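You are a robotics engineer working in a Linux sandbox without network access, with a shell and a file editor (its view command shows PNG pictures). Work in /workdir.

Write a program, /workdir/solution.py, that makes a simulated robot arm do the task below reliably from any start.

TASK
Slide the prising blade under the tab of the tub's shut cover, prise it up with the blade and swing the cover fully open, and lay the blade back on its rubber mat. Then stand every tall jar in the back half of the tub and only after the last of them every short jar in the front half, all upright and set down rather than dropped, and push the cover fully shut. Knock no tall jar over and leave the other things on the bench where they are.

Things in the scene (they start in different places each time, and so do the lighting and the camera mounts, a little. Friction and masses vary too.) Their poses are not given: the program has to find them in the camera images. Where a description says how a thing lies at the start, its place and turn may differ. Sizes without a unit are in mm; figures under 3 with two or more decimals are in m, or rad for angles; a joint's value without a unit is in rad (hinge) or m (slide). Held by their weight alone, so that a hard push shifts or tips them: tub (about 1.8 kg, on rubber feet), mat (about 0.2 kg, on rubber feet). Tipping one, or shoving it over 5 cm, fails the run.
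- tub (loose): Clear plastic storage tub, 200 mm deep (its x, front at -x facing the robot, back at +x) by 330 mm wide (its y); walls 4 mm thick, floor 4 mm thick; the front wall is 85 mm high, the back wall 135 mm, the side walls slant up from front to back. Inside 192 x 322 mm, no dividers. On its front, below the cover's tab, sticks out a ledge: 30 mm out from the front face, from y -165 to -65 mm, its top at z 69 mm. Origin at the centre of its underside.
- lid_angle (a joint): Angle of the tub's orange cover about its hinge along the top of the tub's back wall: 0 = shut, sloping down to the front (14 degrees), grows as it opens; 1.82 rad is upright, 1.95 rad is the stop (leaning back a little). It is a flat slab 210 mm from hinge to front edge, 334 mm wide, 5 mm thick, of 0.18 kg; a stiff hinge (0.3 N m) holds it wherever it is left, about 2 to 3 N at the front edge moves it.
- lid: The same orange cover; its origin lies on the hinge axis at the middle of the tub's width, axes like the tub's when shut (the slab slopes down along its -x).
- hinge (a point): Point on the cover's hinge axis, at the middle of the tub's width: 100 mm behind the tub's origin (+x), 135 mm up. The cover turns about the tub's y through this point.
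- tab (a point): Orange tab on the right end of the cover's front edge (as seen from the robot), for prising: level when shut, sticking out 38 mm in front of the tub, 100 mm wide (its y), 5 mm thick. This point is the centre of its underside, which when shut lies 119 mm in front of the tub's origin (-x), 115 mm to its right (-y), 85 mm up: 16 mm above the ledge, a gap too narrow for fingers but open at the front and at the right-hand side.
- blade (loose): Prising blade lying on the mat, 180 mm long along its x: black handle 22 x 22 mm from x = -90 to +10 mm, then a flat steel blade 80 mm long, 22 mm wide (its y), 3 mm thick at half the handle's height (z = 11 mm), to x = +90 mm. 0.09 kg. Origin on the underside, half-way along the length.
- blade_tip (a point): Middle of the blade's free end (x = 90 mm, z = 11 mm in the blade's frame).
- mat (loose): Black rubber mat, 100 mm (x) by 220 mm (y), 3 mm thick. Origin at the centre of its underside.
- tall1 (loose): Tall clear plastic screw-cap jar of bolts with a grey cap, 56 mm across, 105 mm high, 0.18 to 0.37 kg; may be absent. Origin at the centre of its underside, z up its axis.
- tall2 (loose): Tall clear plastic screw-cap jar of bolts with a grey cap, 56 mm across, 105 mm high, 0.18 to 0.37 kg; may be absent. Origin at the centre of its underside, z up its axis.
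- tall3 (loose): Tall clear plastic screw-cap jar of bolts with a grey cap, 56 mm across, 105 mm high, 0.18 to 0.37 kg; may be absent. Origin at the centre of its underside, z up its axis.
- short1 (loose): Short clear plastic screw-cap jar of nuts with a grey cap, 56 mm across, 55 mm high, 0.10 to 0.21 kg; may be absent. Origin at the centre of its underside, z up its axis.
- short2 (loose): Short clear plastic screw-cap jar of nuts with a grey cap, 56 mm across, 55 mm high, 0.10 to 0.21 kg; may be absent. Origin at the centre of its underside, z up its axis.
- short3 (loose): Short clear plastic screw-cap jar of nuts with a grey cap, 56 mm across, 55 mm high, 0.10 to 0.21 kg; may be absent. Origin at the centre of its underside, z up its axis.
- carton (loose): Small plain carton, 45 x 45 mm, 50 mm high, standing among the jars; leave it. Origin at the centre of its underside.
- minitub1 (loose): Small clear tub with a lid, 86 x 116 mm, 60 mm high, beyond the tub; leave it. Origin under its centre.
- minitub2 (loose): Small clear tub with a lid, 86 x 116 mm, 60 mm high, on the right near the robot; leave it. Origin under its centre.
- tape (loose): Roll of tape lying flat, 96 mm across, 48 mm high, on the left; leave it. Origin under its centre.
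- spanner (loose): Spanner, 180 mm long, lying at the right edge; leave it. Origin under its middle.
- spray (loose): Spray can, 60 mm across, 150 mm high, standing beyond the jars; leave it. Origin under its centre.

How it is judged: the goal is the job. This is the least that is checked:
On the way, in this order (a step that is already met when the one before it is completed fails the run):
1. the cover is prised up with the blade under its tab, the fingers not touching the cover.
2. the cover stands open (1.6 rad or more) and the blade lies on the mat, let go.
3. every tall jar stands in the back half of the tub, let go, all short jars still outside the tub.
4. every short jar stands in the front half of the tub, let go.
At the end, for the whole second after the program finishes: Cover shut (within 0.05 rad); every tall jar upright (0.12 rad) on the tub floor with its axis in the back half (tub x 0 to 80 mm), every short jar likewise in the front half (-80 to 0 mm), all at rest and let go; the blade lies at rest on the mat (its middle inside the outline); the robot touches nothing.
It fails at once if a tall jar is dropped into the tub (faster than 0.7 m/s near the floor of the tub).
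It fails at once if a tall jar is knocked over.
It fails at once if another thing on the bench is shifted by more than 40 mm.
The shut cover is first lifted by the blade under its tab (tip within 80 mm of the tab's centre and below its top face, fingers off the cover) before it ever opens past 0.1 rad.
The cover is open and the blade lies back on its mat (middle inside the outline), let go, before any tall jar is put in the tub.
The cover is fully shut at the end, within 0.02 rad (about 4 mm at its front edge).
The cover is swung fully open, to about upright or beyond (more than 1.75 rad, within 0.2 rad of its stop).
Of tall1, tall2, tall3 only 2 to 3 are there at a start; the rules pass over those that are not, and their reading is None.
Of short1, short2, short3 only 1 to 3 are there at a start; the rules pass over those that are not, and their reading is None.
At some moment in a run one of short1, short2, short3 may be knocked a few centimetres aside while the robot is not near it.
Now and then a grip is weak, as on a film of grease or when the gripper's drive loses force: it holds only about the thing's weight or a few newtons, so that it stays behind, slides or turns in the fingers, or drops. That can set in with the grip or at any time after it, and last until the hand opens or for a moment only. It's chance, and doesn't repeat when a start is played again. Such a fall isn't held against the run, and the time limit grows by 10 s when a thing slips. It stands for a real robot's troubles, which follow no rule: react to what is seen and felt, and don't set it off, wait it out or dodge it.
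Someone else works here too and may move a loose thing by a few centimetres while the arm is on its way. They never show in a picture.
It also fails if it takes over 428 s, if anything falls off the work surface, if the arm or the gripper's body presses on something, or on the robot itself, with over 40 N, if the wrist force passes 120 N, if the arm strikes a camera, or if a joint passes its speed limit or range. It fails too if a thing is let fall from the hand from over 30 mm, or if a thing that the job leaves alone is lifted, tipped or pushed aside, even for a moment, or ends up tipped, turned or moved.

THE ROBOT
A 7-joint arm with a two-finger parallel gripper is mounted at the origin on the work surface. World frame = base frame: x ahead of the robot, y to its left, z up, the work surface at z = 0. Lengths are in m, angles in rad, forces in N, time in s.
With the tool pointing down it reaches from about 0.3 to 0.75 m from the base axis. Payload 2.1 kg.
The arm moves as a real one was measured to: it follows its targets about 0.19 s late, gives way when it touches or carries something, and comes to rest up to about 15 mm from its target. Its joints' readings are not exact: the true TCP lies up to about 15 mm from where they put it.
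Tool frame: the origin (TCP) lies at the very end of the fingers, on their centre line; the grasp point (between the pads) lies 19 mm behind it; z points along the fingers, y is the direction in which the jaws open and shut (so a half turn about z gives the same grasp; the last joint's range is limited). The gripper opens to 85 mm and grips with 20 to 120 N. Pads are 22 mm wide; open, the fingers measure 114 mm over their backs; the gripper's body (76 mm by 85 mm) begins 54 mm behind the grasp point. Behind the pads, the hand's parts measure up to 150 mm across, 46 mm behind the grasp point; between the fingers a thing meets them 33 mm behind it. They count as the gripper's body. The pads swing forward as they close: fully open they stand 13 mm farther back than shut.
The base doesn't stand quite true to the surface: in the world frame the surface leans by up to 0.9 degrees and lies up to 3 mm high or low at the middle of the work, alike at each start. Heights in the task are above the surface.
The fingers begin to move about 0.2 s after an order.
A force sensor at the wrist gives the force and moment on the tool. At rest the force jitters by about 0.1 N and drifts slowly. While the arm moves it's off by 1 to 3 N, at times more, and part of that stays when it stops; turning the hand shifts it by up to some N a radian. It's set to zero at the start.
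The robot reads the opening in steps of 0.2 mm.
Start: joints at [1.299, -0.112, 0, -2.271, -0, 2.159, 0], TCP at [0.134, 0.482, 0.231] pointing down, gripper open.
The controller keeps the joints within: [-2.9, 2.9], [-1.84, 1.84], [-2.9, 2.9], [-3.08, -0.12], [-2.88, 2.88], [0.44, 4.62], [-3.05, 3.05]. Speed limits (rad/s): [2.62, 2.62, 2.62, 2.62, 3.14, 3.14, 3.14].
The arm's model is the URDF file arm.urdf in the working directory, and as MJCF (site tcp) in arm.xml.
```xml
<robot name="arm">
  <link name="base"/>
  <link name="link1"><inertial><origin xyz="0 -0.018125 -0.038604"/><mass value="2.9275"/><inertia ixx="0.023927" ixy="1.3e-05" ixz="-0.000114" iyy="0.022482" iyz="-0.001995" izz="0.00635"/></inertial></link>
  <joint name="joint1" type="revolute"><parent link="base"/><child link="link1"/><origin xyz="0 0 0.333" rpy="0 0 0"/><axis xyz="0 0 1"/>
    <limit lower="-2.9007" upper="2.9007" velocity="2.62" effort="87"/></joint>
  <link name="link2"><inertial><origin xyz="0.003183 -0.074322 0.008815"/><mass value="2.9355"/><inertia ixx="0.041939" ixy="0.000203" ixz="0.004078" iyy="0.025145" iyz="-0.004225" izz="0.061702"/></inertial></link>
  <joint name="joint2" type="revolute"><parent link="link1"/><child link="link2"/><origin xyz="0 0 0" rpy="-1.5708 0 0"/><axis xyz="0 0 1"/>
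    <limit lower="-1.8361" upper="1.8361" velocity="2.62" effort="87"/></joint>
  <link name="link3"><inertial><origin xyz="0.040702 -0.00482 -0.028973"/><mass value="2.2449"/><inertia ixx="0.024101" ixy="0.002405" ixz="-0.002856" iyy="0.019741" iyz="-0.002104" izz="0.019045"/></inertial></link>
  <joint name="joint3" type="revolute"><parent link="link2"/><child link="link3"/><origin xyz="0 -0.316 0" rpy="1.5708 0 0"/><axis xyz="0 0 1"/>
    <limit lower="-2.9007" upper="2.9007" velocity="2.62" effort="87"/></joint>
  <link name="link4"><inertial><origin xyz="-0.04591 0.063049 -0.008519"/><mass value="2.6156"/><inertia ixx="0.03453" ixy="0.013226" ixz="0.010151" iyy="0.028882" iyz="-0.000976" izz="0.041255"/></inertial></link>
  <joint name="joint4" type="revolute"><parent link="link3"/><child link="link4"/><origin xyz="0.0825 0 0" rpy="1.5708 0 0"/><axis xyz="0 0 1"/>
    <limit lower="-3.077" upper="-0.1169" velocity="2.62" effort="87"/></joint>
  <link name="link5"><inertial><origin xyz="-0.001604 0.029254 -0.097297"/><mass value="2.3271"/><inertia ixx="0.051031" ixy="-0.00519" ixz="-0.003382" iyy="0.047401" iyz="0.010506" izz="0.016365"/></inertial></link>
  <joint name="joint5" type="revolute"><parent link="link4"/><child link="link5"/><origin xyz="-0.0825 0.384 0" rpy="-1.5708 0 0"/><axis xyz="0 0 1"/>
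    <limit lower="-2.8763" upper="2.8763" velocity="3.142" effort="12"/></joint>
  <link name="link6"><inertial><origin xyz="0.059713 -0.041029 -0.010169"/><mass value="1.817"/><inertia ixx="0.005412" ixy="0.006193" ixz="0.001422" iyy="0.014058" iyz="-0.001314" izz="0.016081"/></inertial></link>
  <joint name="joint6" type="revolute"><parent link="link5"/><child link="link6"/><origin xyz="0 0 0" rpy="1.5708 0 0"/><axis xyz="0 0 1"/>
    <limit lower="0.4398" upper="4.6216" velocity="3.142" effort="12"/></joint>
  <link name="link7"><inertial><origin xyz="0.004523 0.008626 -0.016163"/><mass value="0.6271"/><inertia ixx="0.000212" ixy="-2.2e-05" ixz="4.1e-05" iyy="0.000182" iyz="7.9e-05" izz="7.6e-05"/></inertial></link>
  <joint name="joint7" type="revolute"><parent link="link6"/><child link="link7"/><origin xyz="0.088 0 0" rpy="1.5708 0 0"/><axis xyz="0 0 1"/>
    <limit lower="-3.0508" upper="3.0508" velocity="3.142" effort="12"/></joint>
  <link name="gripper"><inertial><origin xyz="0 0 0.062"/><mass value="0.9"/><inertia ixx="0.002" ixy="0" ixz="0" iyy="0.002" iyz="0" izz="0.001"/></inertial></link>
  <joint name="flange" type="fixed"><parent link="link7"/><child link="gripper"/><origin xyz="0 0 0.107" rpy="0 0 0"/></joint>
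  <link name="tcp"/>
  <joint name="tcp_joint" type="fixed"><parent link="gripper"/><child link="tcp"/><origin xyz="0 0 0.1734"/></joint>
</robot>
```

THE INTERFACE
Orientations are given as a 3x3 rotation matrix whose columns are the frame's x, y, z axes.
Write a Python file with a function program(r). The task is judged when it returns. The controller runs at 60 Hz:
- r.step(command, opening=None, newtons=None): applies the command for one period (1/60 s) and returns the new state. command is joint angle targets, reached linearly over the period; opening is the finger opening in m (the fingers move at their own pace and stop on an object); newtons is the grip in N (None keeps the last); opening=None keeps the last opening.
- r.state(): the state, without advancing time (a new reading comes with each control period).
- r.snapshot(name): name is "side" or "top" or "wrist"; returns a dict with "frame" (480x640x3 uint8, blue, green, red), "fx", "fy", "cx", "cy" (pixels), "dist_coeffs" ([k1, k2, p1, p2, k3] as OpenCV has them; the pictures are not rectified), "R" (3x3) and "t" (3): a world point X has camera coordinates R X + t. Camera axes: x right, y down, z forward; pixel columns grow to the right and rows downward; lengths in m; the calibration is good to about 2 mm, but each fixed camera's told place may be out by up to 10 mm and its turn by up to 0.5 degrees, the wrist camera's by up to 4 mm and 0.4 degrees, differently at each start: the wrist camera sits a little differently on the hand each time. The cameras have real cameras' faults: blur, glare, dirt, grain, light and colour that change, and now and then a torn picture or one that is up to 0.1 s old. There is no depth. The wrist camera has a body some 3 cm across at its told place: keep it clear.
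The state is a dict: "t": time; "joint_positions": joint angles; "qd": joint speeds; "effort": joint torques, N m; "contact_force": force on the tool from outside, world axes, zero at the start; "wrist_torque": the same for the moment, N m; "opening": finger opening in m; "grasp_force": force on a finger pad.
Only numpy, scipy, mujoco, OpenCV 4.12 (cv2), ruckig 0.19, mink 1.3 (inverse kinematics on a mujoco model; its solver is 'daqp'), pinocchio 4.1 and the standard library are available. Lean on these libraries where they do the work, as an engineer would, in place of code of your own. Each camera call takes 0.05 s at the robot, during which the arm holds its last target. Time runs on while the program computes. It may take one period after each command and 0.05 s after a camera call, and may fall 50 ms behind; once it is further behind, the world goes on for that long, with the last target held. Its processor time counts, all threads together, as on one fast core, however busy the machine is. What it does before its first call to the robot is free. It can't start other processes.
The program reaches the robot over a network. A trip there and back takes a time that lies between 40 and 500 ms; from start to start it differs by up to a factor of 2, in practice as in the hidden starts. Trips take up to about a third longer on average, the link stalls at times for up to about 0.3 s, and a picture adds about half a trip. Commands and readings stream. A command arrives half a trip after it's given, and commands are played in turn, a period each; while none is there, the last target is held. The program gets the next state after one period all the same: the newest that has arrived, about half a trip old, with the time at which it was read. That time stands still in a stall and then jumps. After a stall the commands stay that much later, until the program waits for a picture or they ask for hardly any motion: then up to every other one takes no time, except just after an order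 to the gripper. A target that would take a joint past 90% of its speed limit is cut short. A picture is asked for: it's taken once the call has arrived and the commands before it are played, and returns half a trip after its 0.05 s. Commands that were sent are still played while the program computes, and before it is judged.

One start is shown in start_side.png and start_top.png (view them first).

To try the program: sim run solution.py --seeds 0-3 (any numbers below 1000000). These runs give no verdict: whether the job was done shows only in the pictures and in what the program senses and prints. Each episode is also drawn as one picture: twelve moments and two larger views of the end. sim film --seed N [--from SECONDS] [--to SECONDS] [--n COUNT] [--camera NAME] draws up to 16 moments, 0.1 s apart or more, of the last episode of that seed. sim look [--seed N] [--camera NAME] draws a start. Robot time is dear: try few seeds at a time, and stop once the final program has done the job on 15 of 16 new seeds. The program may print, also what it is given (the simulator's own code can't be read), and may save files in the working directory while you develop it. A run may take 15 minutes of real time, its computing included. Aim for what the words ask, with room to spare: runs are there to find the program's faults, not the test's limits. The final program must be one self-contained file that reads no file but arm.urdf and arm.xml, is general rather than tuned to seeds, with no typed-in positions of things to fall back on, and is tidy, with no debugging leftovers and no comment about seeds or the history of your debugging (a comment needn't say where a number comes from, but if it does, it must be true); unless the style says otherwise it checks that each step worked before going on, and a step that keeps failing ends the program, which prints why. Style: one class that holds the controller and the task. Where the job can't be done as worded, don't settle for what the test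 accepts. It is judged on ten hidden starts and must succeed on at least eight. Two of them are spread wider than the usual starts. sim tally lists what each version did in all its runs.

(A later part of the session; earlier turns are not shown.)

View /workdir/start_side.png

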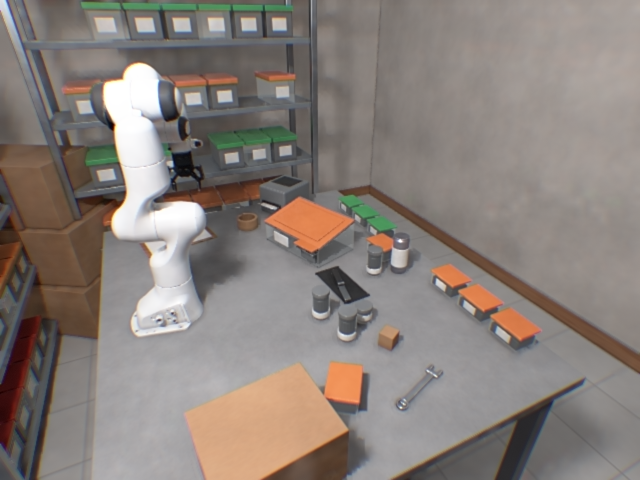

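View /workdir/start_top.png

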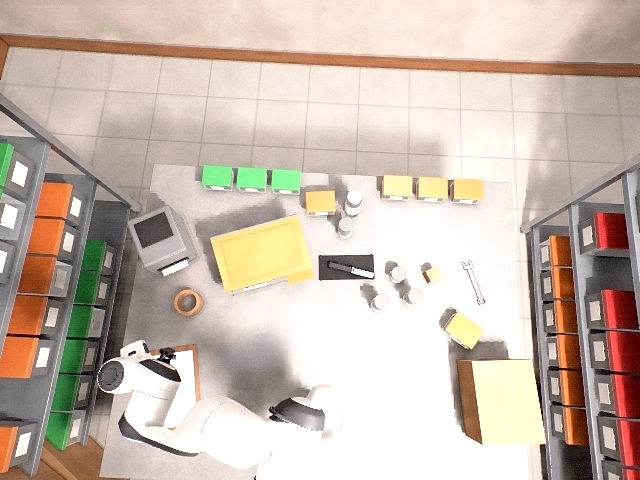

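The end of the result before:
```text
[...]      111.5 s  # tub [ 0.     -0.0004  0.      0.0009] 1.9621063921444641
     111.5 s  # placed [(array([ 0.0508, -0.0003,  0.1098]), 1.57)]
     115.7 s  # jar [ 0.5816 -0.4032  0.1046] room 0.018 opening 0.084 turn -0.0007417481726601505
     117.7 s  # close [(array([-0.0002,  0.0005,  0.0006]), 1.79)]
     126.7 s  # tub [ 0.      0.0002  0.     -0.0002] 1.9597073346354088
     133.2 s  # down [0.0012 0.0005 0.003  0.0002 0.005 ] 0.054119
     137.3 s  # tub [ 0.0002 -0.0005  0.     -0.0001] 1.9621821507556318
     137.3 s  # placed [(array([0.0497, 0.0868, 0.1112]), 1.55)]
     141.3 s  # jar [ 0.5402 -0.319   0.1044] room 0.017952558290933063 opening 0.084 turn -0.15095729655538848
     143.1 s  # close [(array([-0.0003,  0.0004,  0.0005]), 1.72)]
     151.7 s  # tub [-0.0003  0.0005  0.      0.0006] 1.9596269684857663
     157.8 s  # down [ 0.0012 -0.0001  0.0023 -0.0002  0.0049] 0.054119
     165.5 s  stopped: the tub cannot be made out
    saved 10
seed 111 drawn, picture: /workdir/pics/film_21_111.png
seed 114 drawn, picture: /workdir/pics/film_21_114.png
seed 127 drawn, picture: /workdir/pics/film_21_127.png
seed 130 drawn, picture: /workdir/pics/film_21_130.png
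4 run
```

```bash
cd /workdir; wc -l solution.py; python dev/grips.py 10 11 12; python dev/pics.py 9 0 50; mv pics/m.png pics/m1.png; python dev/pics.py 10 150 170; mv pics/m.png pics/m2.png; python dev/pics.py 11 129 152
```

View /workdir/pics/m1.png

View /workdir/pics/m2.png

View /workdir/pics/m.png

```text
1291 solution.py
10 grip 85.9 - 88.0 w 0.054 weak after 0.3 [56, 12, 12, 12, 12, 12, 12, 12, 12, 12, 12] then w 0.084
10 5 grips
11 grip 143.2 - 148.3 w 0.084 weak after 0.1 [4, 9, 9, 10, 11, 11, 11, 12, 12, 12, 13, 13, 13, 14, 14, 14, 15, 15, 15, 15, 15, 17, 20, 22, 19] then w 0.084
11 grip 150.8 - 156.1 w 0.084 weak after 0.1 [6, 11, 12, 13, 14, 14, 15, 15, 15, 15, 16, 16, 16, 17, 17, 17, 17, 17, 18, 18, 18, 18, 20, 22, 24] then w 0.084
11 grip 158.5 - 163.9 w 0.084 weak after 0.1 [9, 12, 13, 14, 15, 15, 15, 15, 16, 16, 16, 17, 17, 17, 17, 17, 17, 18, 18, 18, 18, 18, 20, 22, 24] then w 0.084
11 grip 166.3 - 171.6 w 0.084 weak after 0.2 [10, 12, 13, 14, 15, 15, 15, 15, 16, 16, 16, 17, 17, 17, 17, 18, 18, 18, 18, 18, 18, 19, 21, 22, 25] then w 0.084
11 grip 174.1 - 178.9 w 0.084 weak after 0.1 [9, 12, 13, 14, 14, 15, 15, 15, 16, 16, 16, 17, 17, 17, 17, 18, 18, 18, 18, 18, 18, 18, 20, 22, 24] then w 0.084
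11 9 grips
12 grip 101.9 - 104.5 w 0.054 weak after 0.7 [56, 24, 105, 105, 107, 106, 106, 106, 106, 106, 106, 106] then w 0.084
12 grip 112.1 - 114.2 w 0.054 weak after 0.3 [56, 26, 26, 26, 26, 26, 26, 26, 26, 26, 26] then w 0.084
12 8 grips
```

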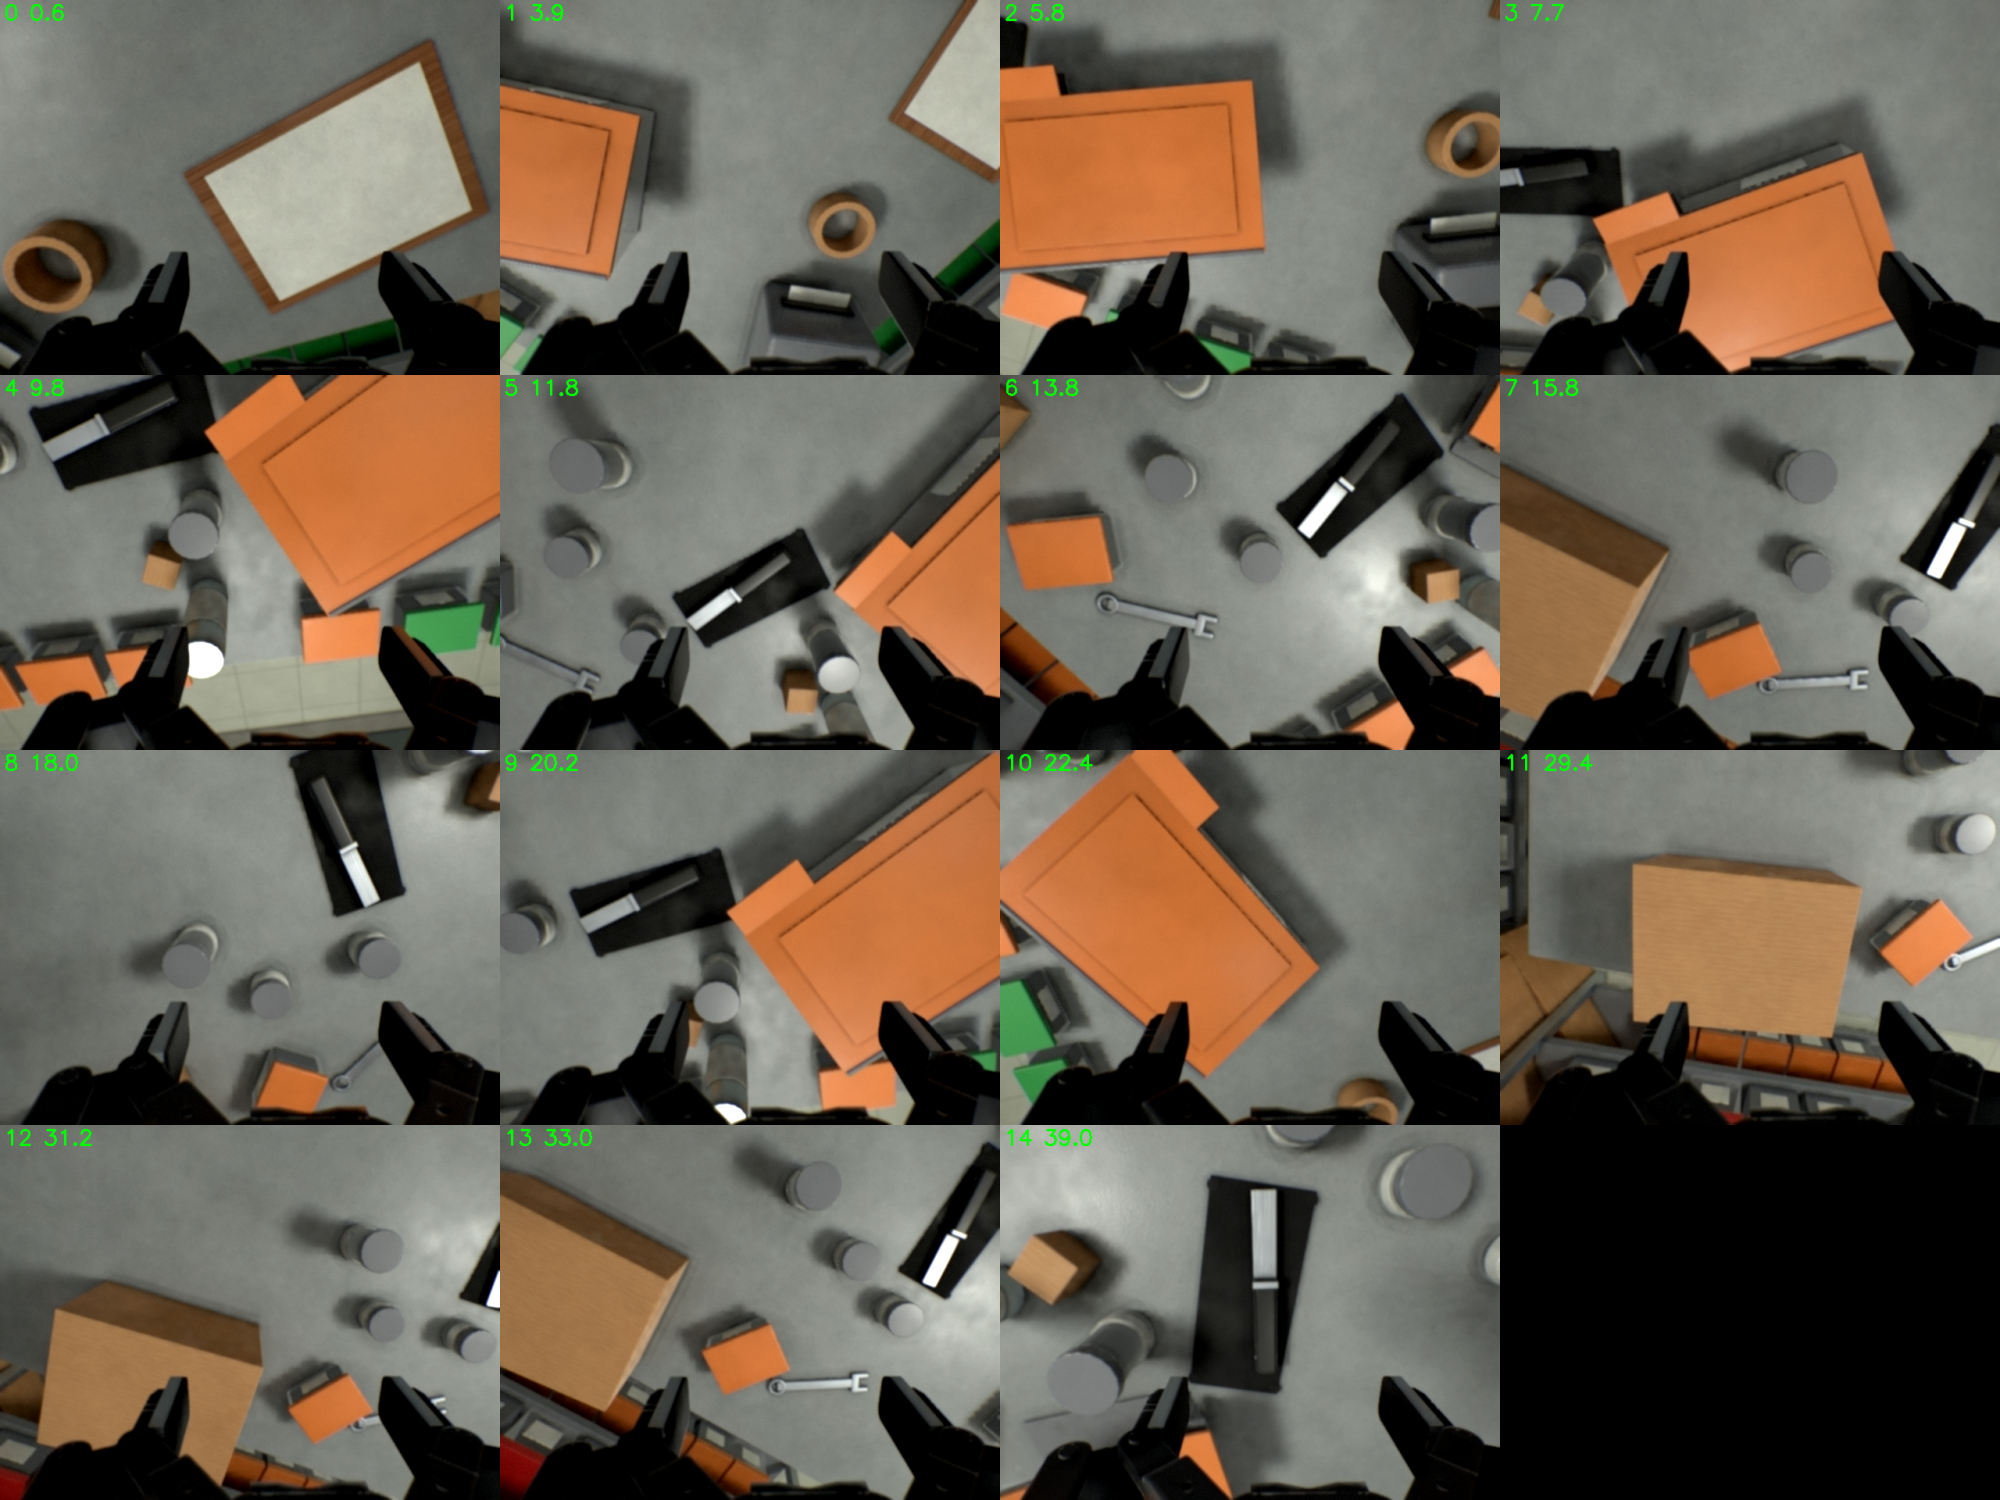

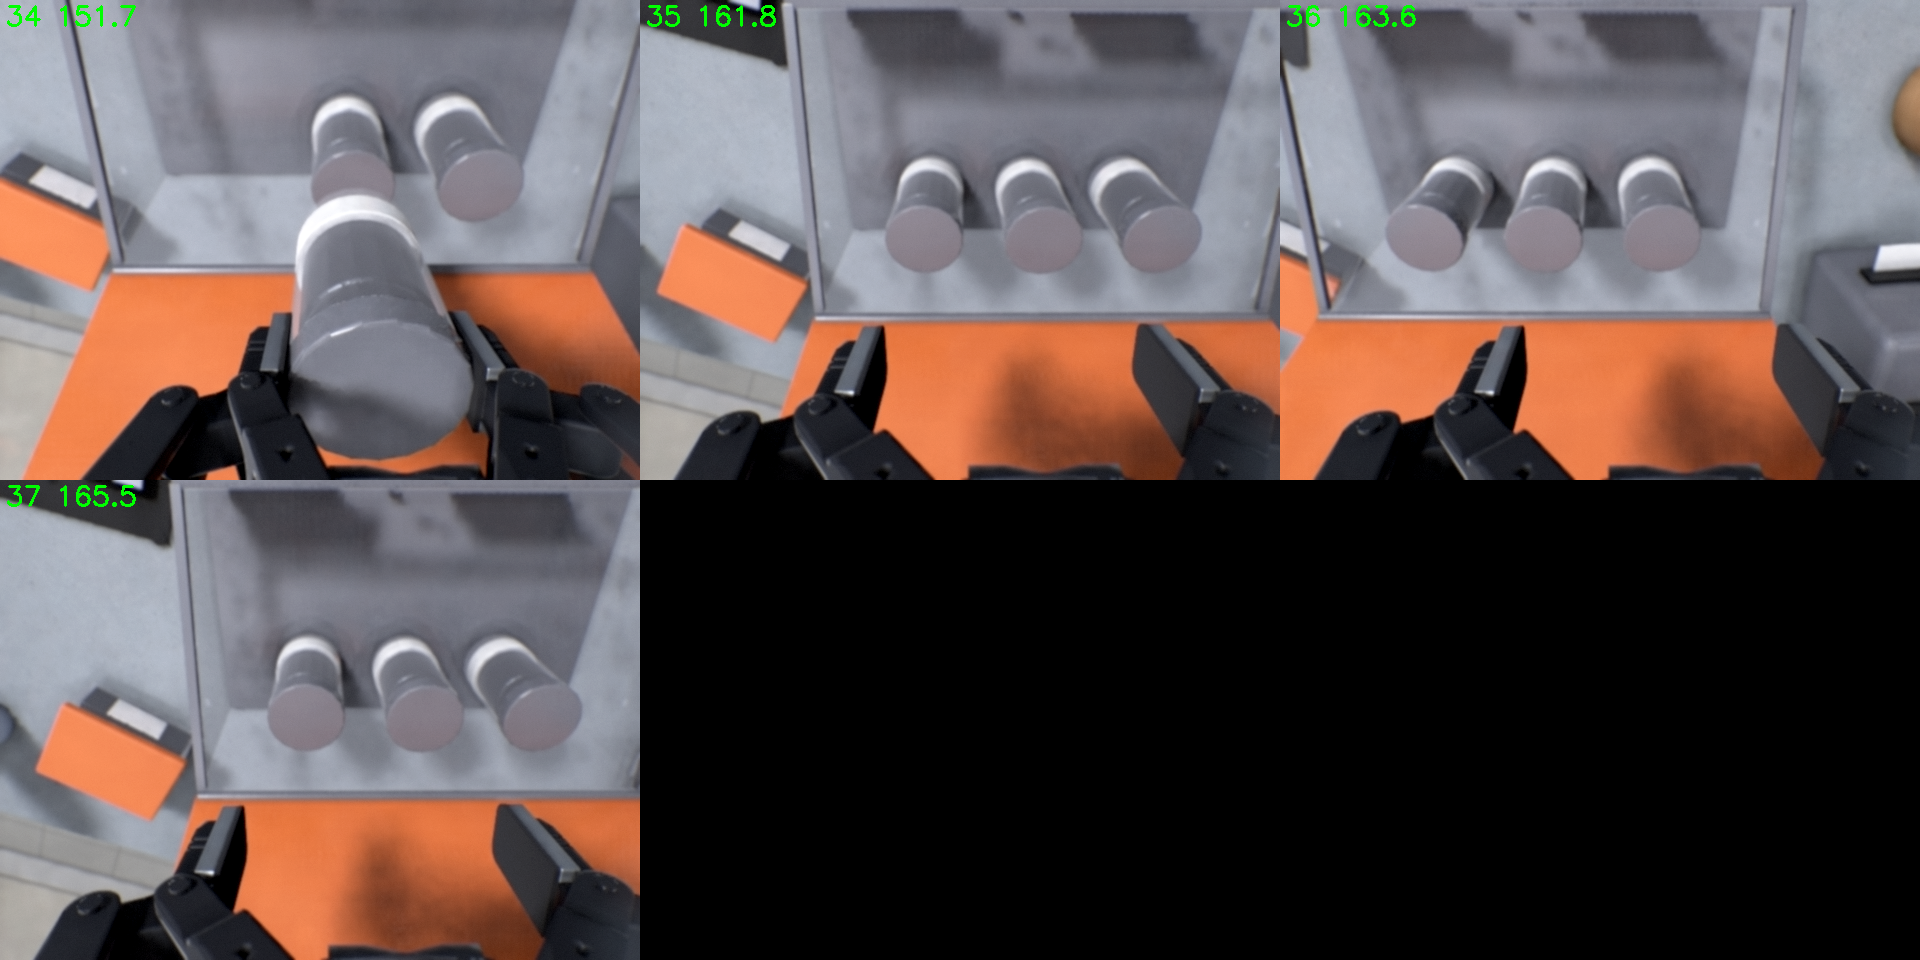

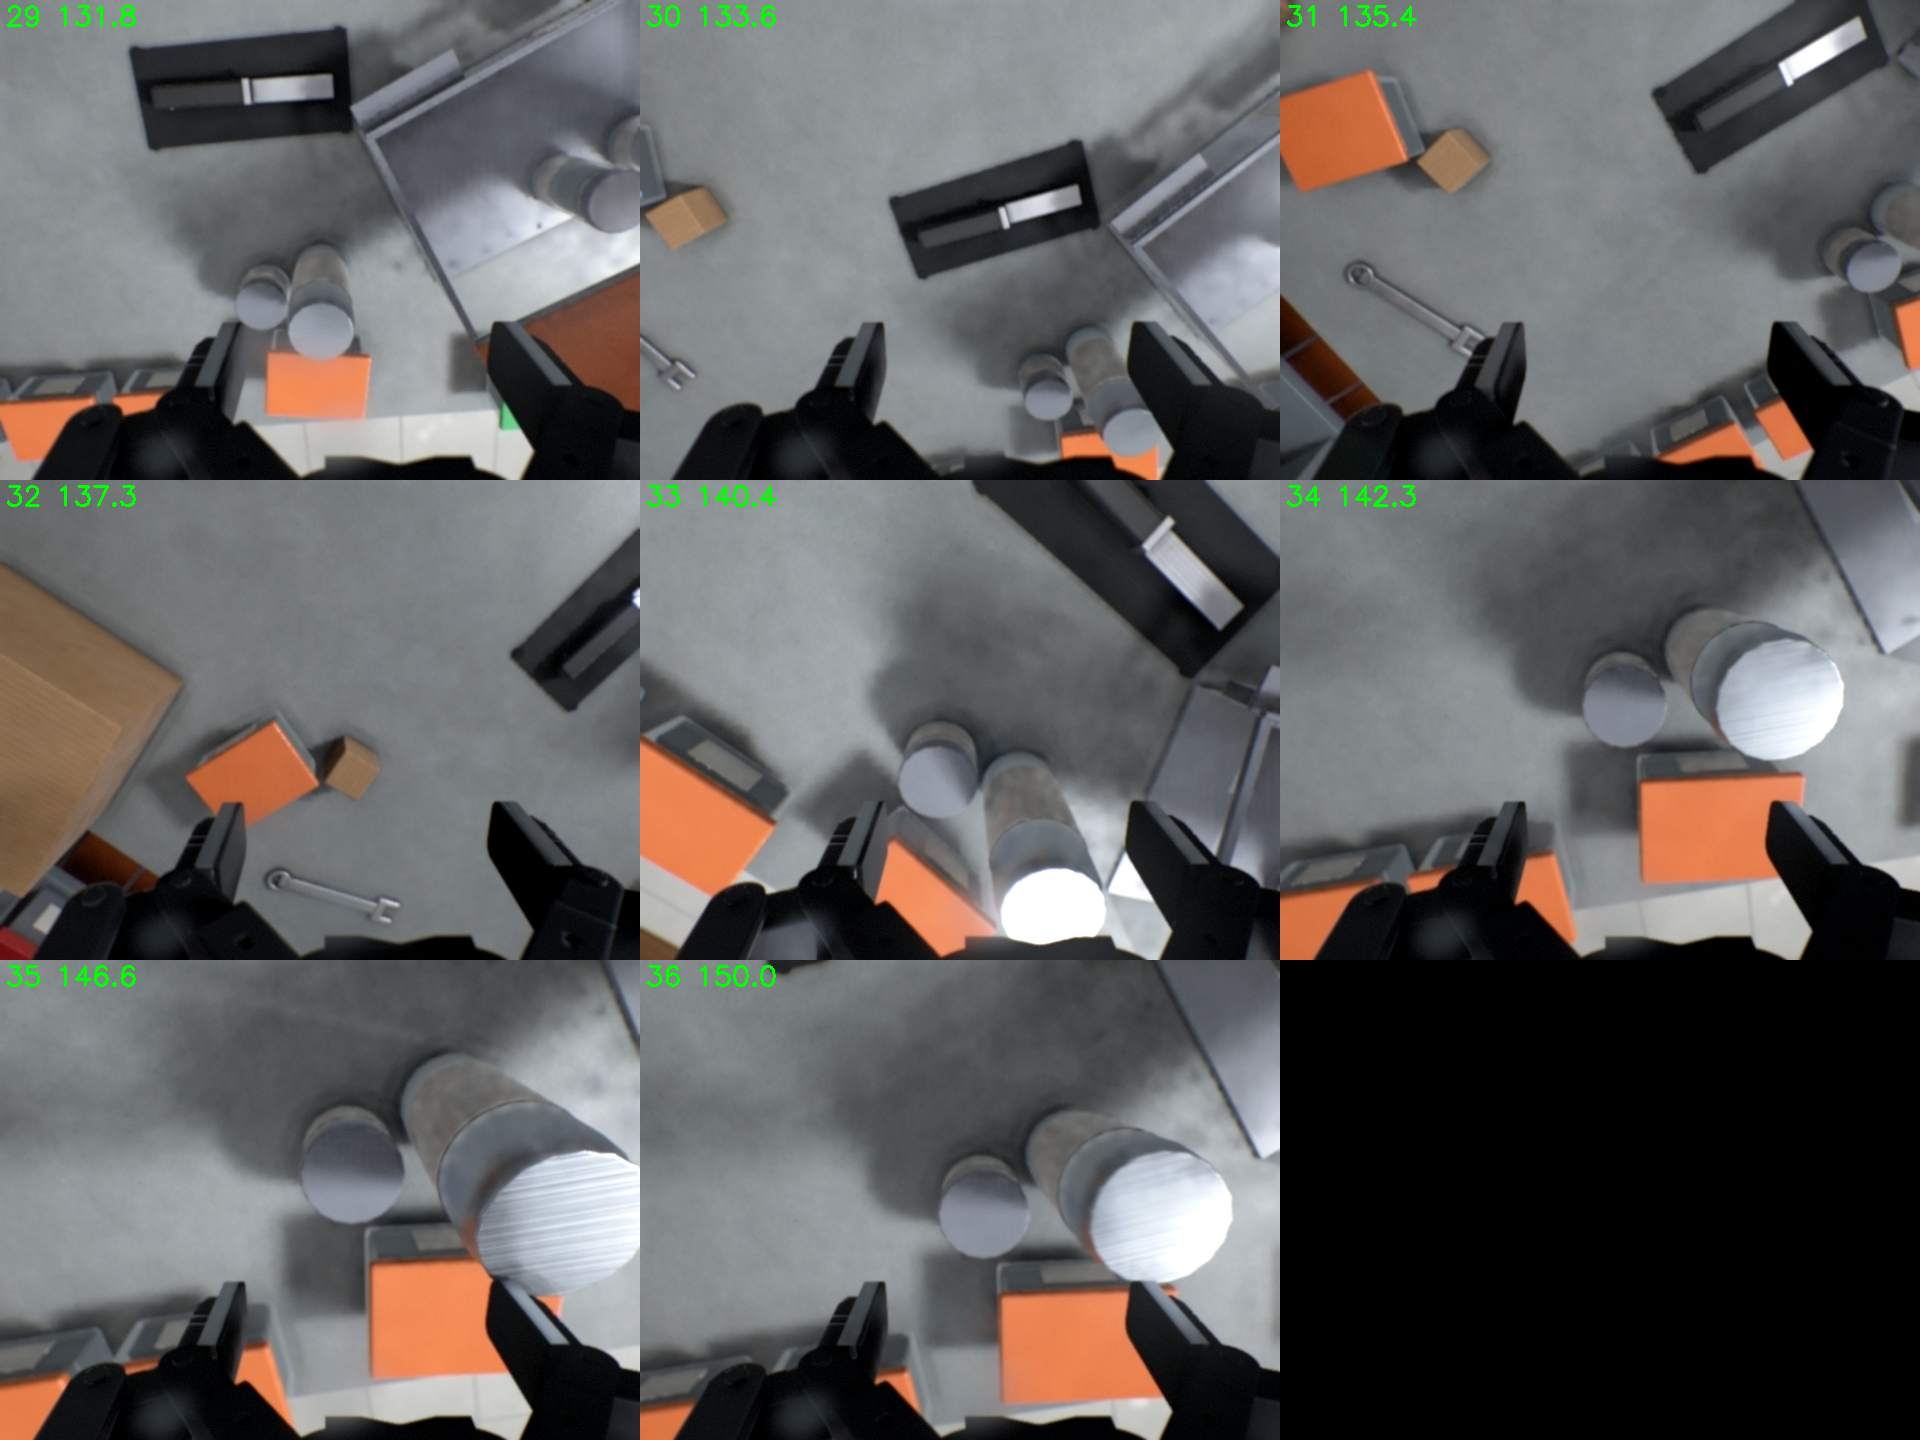

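```bash
cd /workdir; python - <<'E'
s=open('solution.py').read()
def rep(a,b):
    global s
    assert s.count(a)==1,(a,s.count(a))
    s=s.replace(a,b)
def between(a,b,new):
    global s
    i=s.index(a); j=s.index(b,i); s=s[:i]+new+s[j:]
between('def hand_clearance','\n# ---------------------------------------------------------------- pictures','''def hand_clearance(pose, opening, obstacles, with_blade=False):
    """The hand's least distance from obstacles (x, y, height), negative if it would cut into one."""
    h = opening / 2
    # x from, x to, |y| from, |y| to, and how far behind the TCP the part begins
    parts = [(-0.011, 0.011, h, h + 0.008, 0.003), (-0.011, 0.011, h, h + 0.015, 0.020),
             (-0.015, 0.015, h, h + 0.025, 0.040), (-0.020, 0.020, -1, h + 0.033, 0.052),
             (-0.038, 0.038, -1, 0.045, 0.070), (-0.020, 0.020, -1, 0.070, 0.085),
             (-0.100, 0.0, -1, 0.040, 0.115), (-0.055, 0.055, -1, 0.055, 0.170)]
    parts += [(-0.120, 0.060, -1, 0.011, -0.003)] * with_blade
    x, y, z = local(pose, obstacles).T
    sin, cos = np.sin(pose[4]), np.cos(pose[4])
    least = 0.03
    for x0, x1, y0, y1, behind in parts:
        low, high = -behind * sin, -np.maximum(z, behind) * sin
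        dx = np.maximum(x0 + np.minimum(low, high) - x, x - x1 - np.maximum(low, high))
        dy = np.maximum(y0 - np.abs(y), np.abs(y) - y1)
        beside = np.hypot(np.maximum(dx, 0), np.maximum(dy, 0)) + np.minimum(np.maximum(dx, dy), 0)
        above = behind * cos + min(x0 * sin, x1 * sin) - z - 0.004
        least = np.maximum(beside, above).min(initial=least)
    return least

''')
between('def mosaic','def redness','''def mosaic(views, grid, z, measure):
    """The mean over the views of measure(map, mask); zero where no view reaches."""
    total, count = 0, 0
    for view in views:
        image, seen = flatten(view, grid, z)
        total = total + seen[..., None] * np.atleast_3d(measure(image, seen))
        count = count + seen[..., None]
    return total / np.maximum(count, 1)


def typical(values, seen):
    """The median of a map where it is seen."""
    return np.median(values[seen > 0][::7]) if seen.any() else 0


''')
rep('np.median(grey[seen > 0][::7])','typical(grey, seen)');rep('np.median(energy[seen > 0][::7])','typical(energy, seen)')
between('def find_mat','def find_blade','''def find_mat(views, grid):
    """The mat's pose, or None: of the dark patches of its size, the one whose outline fits in most views."""
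    dark = mosaic(views, grid, MAT_TOP, lambda image, seen: -brightness(image, seen) * (np.abs(redness(image)) < 0.25))
    yaws = np.arange(-1.55, 1.6, 0.07)
    scores = np.array([correlate(dark, area_kernel(grid, MAT_CORNERS, yaw, 3)) for yaw in yaws])
    points, found = grid_points(grid), []
    for _ in range(4):
        turn, row, column = np.unravel_index(scores.argmax(), scores.shape)
        start = np.r_[points[row, column], 0, yaws[turn]]
        scores[:, np.linalg.norm(points - start[:2], axis=2) < 0.06] = -1
        fits = [fit_outline([view], lambda p, _: placed(p, MAT_EDGES), start, (0.01, 0.01, 0.003, 0.05), (12, 5, 2), least_visible=0.55)
                for view in views]
        fits = [fit for fit, support in fits if support > 0.72]
        if fits:
            found.append((len(fits), at_height(np.median(fits, 0), 0)))
    return max(found, key=lambda f: f[0])[1] if found else None


''')
rep('''        things = [(shut_outline, find_tub(views, self.bench)), (mat_outline, find_mat(views, self.bench))]
''','''        self.tub, self.mat = find_tub(views, self.bench), find_mat(views, self.bench)
        if self.mat is None:
            raise RuntimeError("the mat was not found")
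        things = [(shut_outline, self.tub), (mat_outline, self.mat)]
''')
between('''        for name, outline, pose in (("tub"''','''        clutter = find''','''        if max(fit_outline([view], shut_outline, self.tub, [0.001] * 4, (3,), orange=True)[1] for view in views) < 0.6:
            raise RuntimeError("the tub was not found")
''')
between('    def measure_mat','    # ------------------------------------------------------------ the blade','''    def measure_mat(self, view):
        mat = find_mat([view], make_grid(self.mat, 0.2, 0.004))
        self.say(f"# mat {None if mat is None else mat - self.mat}")
        if mat is not None:
            self.mat = mat

''')
between('    @staticmethod\n    def grasp_point','    def spot_jar','''    @staticmethod
    def grasp_point(cap_centre, height, yaw, tilt):
        """Where the TCP is when the pads are on a jar's axis."""
        return cap_centre + (PAD_CENTRE - GRIP_DEPTH[height]) * UP + PAD_CENTRE * hand_axes(yaw, tilt)[:, 2]

    def best_grasp(self, jar, lean=False):
        """The hand pose and opening that take a jar with most room to spare, and that room.

        With lean, a hemmed-in jar may be taken at a tilt with which it cannot go into the tub."""
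        obstacles, options = self.obstacles(jar.centre, jar), []
        for tilt in (-0.45, -0.3, 0.3, 0.45) if lean else (GRIP_TILT[jar.height],):
            for turn in np.arange(-2.4, 2.41, 0.15):
                yaw = bearing(jar.centre) + turn
                pose = hand_pose(self.grasp_point(jar.centre, jar.height, yaw, tilt), yaw, tilt)
                for opening in (0.084, 0.076, 0.069, 0.064):
                    room = min(hand_clearance(pose, opening, obstacles), 0.018)
                    merit = min(room, opening / 2 - JAR_RADIUS + 0.002) + 0.5 * room - 0.0005 * abs(turn) - 0.004 * abs(tilt)
                    options.append((merit, pose, opening, room))
        for _, pose, opening, room in sorted(options, key=lambda option: -option[0]):
            if self.reachable(pose) and self.reachable(at_height(pose, 0.22)):
                return pose, opening, room
        raise RuntimeError("a jar stands out of reach")

    def choose_grasp(self, jar):
        grasp = self.best_grasp(jar)
        return grasp if grasp[2] > 0.005 else max(grasp, self.best_grasp(jar, lean=True), key=lambda g: g[2])

''')
rep('''        grasp, self.opening, room = self.best_grasp(jar)
        self.move((at_height(grasp, 0.22)''','''        grasp, self.opening, room = self.choose_grasp(jar)
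        self.move((at_height(grasp, 0.22)''')
rep('''                grasp, self.opening, room = self.best_grasp(jar)
''','''                grasp, self.opening, room = self.choose_grasp(jar)
''')
rep('''            self.move((at_height(grasp, jar.height + 0.035), 0.15))
''','''            if room < -0.002:
                raise RuntimeError("a jar cannot be taken without pushing its neighbours")
            if self.move((at_height(grasp, jar.height + 0.035), 0.15 if room > 0.01 else 0.07), stop=self.feeler(UP, 5)):
                return None
''')
rep('turn {grasp[3] - bearing(grasp)}','turn {grasp[3] - bearing(grasp)} tilt {grasp[4]}')
rep('''            if not self.move((grasp + (0, 0, 0.015, 0, 0), SLOW), (grasp + (0, 0, 0.05, 0, 0), 0.1), stop=self.grip_is_weak):
                self.caps = [cap for cap in self.caps if cap is not jar]
                return grasp
''','''            if not self.move((grasp + (0, 0, 0.015, 0, 0), SLOW), stop=self.grip_is_weak):
                self.caps = [cap for cap in self.caps if cap is not jar]
                return grasp
''')
rep('''        legs = [(at_height(grasp, lift + 0.005), 0.2)]''','''        legs = [(grasp + (0, 0, 0.05, 0, 0), MEDIUM), (at_height(grasp, lift + 0.005), 0.2)]''')
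rep('TUB_FLOOR + height]), height, 0), tilt)','TUB_FLOOR + height]), height, 0, tilt), tilt)')
rep('''    def carry_jar(self''','''    def draw_out_jar(self, height, grasp):
        """Sets the held jar down again a little way off, where the hand can take it upright."""
        def merit(shift):
            jar_room = [np.linalg.norm(obstacles[:, :2] - (centre + k * shift)[:2], axis=1).min(initial=1) for k in (0.5, 1)]
            hand_room = min(hand_clearance(grasp + np.r_[k * shift, 0, 0], 0.068, obstacles) for k in (0.5, 1))
            return min(hand_room, min(jar_room) - JAR_RADIUS, 0.006) * 10 + jar_room[1] - 0.2 * (shift @ centre)

        centre = grasp[:3] - self.grasp_point(np.zeros(3), height, *grasp[3:])
        obstacles = np.concatenate([self.obstacles(centre), placed(self.blade, BLADE_EDGES[:, 0])])
        shift = max(ring(0.04)[::3, 0], key=merit)
        down = grasp + np.r_[shift, 0, 0]
        self.move((down + (0, 0, 0.015, 0, 0), SLOW))
        self.move((down - (0, 0, 0.012, 0, 0), CREEP), stop=self.feeler(UP, 4.0), learn=False)
        self.let_go_of_jar()
        self.caps.append(SimpleNamespace(centre=centre + shift, height=height))
        self.say("a hemmed-in jar was drawn out")

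    def let_go_of_jar(self):
        self.weight = 0
        self.grip(0.066)
        here = self.pose_at(self.goal)
        self.move((here + (0, 0, 0.04, 0, 0), 0.07), (at_height(here, max(HOVER, here[2] + 0.05)), 0.2))

    def carry_jar(self''')
rep('''                self.weight = 0
                self.grip(0.066)
                here = self.pose_at(self.goal)
                self.move((here + (0, 0, 0.04, 0, 0), 0.07), (at_height(here, max(HOVER, here[2] + 0.05)), 0.2))
''','''                self.let_go_of_jar()
''')
rep('''        self.carry_jar(grasp)
''','''        if grasp[4] != GRIP_TILT[jar.height]:
            self.draw_out_jar(jar.height, grasp)
            return
        self.carry_jar(grasp)
''')
rep('''        for x, z in ((0.0, 0.26), (0.015, 0.29)):
            view = self.view_tub([((x, y, z), 0.22) for y in (slot[1] / 2, 0.06, -0.06)])
''','''        for x in (-0.01, -0.03):
            view = self.view_tub([((x, y, 0.31), 0.27) for y in (0.0, 0.03, -0.03)])
''')
rep('''[self.view_tub([((x, y, 0.30), 0.22), ((x + 0.03, -y, 0.30), 0.25)]) for x, y in ((0.0, 0.05), (-0.03, -0.05))]''','''[self.view_tub([((x, y, 0.34), 0.24), ((x, 0, 0.34), 0.3)]) for x, y in ((0.0, 0.03), (-0.04, -0.03))]''')
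rep('((-0.04, -0.2, 0.24)), FAST))','((-0.04, -0.2, 0.27)), FAST))')
rep('< 0.775','< 0.79')
open('solution.py','w').write(s)
E
cat > dev/t9.py <<'E'
from off import *
for k in range(0,13):
    t=time.process_time(); T,V,P=replay(k); print(k,T.mat,T.blade,[(c.height,round(c.merit,2)) for c in T.caps], round(T.residual,2))
    if k==11:
        T.cover_angle=1.95; T.caps=[c for c in T.caps if c.height==CAN_HEIGHT]; print(T.caps[0].centre); j=SimpleNamespace(centre=np.array([.742,-.139,.055]),height=SHORT)
        t=time.process_time();print(T.best_grasp(j),T.choose_grasp(j),time.process_time()-t)
E
OMP_NUM_THREADS=1 python dev/t9.py; grep -n '^def \|^    def ' solution.py | awk '{print $2,$3}' | sort | uniq -d; wc solution.py
```

```text
0 [ 0.5556 -0.0674  0.     -0.1023] [ 0.5368 -0.0755  0.003   4.1331] [(0.055, np.float64(1.71)), (0.105, np.float64(1.67)), (0.055, np.float64(1.66)), (0.15, np.float64(1.62)), (0.105, np.float64(1.56)), (0.055, np.float64(1.54))] 0.36
1 [ 0.5343 -0.0917  0.     -0.102 ] [ 0.5346 -0.1209  0.0026  4.7788] [(0.105, np.float64(1.9)), (0.055, np.float64(1.78)), (0.105, np.float64(1.64)), (0.055, np.float64(1.2))] 0.39
2 [ 0.4929 -0.0907  0.     -0.1337] [ 0.4979 -0.098   0.0039  1.1812] [(0.105, np.float64(1.68)), (0.055, np.float64(1.62)), (0.15, np.float64(1.6)), (0.055, np.float64(1.56)), (0.105, np.float64(1.55)), (0.055, np.float64(1.38))] 0.49
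3 [ 0.5431 -0.0684  0.      0.0879] [ 0.551  -0.0681  0.003   1.5813] [(0.105, np.float64(1.88)), (0.15, np.float64(1.85)), (0.055, np.float64(1.77)), (0.105, np.float64(1.75)), (0.105, np.float64(1.71)), (0.055, np.float64(1.64))] 0.44
4 [ 0.4561 -0.1052  0.     -0.0521] [ 0.4601 -0.1129  0.0036  1.6416] [(0.15, np.float64(1.54)), (0.105, np.float64(1.5)), (0.105, np.float64(1.49)), (0.055, np.float64(1.36)), (0.055, np.float64(1.23))] 0.45
5 [ 0.4712 -0.0682  0.      0.1357] [ 0.4737 -0.0613  0.0034  4.9874] [(0.15, np.float64(1.8)), (0.105, np.float64(1.64)), (0.105, np.float64(1.57)), (0.055, np.float64(1.37))] 0.49
6 [ 0.5057 -0.1147  0.      0.1125] [ 0.5257 -0.1154  0.003   1.5298] [(0.15, np.float64(1.71)), (0.105, np.float64(1.7)), (0.055, np.float64(1.63)), (0.105, np.float64(1.61)), (0.055, np.float64(1.3))] 0.55
7 [ 0.4365 -0.1999  0.     -0.0433] [ 0.4466 -0.2051  0.0033  1.2384] [(0.105, np.float64(1.64)), (0.15, np.float64(1.62)), (0.105, np.float64(1.61)), (0.105, np.float64(1.45)), (0.055, np.float64(1.31)), (0.055, np.float64(1.11))] 0.47
8 [ 0.5431 -0.0684  0.      0.0879] [ 0.551  -0.0681  0.003   1.5813] [(0.105, np.float64(1.88)), (0.15, np.float64(1.85)), (0.055, np.float64(1.77)), (0.105, np.float64(1.75)), (0.105, np.float64(1.71)), (0.055, np.float64(1.64))] 0.44
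9 [ 0.5481 -0.2207  0.      0.0946] [ 0.5352 -0.2368  0.0036  4.9677] [(0.105, np.float64(1.69)), (0.105, np.float64(1.65)), (0.055, np.float64(1.57)), (0.055, np.float64(1.54))] 0.39
10 [ 0.5432 -0.0968  0.      0.1399] [ 0.5381 -0.1037  0.0041  1.7874] [(0.105, np.float64(1.82)), (0.105, np.float64(1.82)), (0.055, np.float64(1.77)), (0.105, np.float64(1.7)), (0.15, np.float64(1.53)), (0.055, np.float64(1.48))] 0.33
11 [ 0.5228 -0.1365  0.      0.0076] [ 0.4977 -0.1978  0.0039  4.3755] [(0.15, np.float64(2.03)), (0.055, np.float64(1.65)), (0.105, np.float64(1.56)), (0.105, np.float64(1.4))] 0.41
[ 0.7259 -0.0702  0.1486]
(array([ 0.742 , -0.139 ,  0.025 ,  1.7648,  0.    ]), 0.069, np.float64(0.0005843163941836385)) (array([ 0.7453, -0.1314,  0.0269,  1.1648,  0.45  ]), 0.069, np.float64(0.006889676656901189)) 0.18561668400000286
12 [ 0.5636 -0.2356  0.      0.0034] [ 0.5384 -0.2184  0.0033  1.925 ] [(0.055, np.float64(1.64)), (0.105, np.float64(1.59)), (0.105, np.float64(1.58)), (0.105, np.float64(1.49)), (0.055, np.float64(1.4))] 0.37
 1343  7608 67222 solution.py
```

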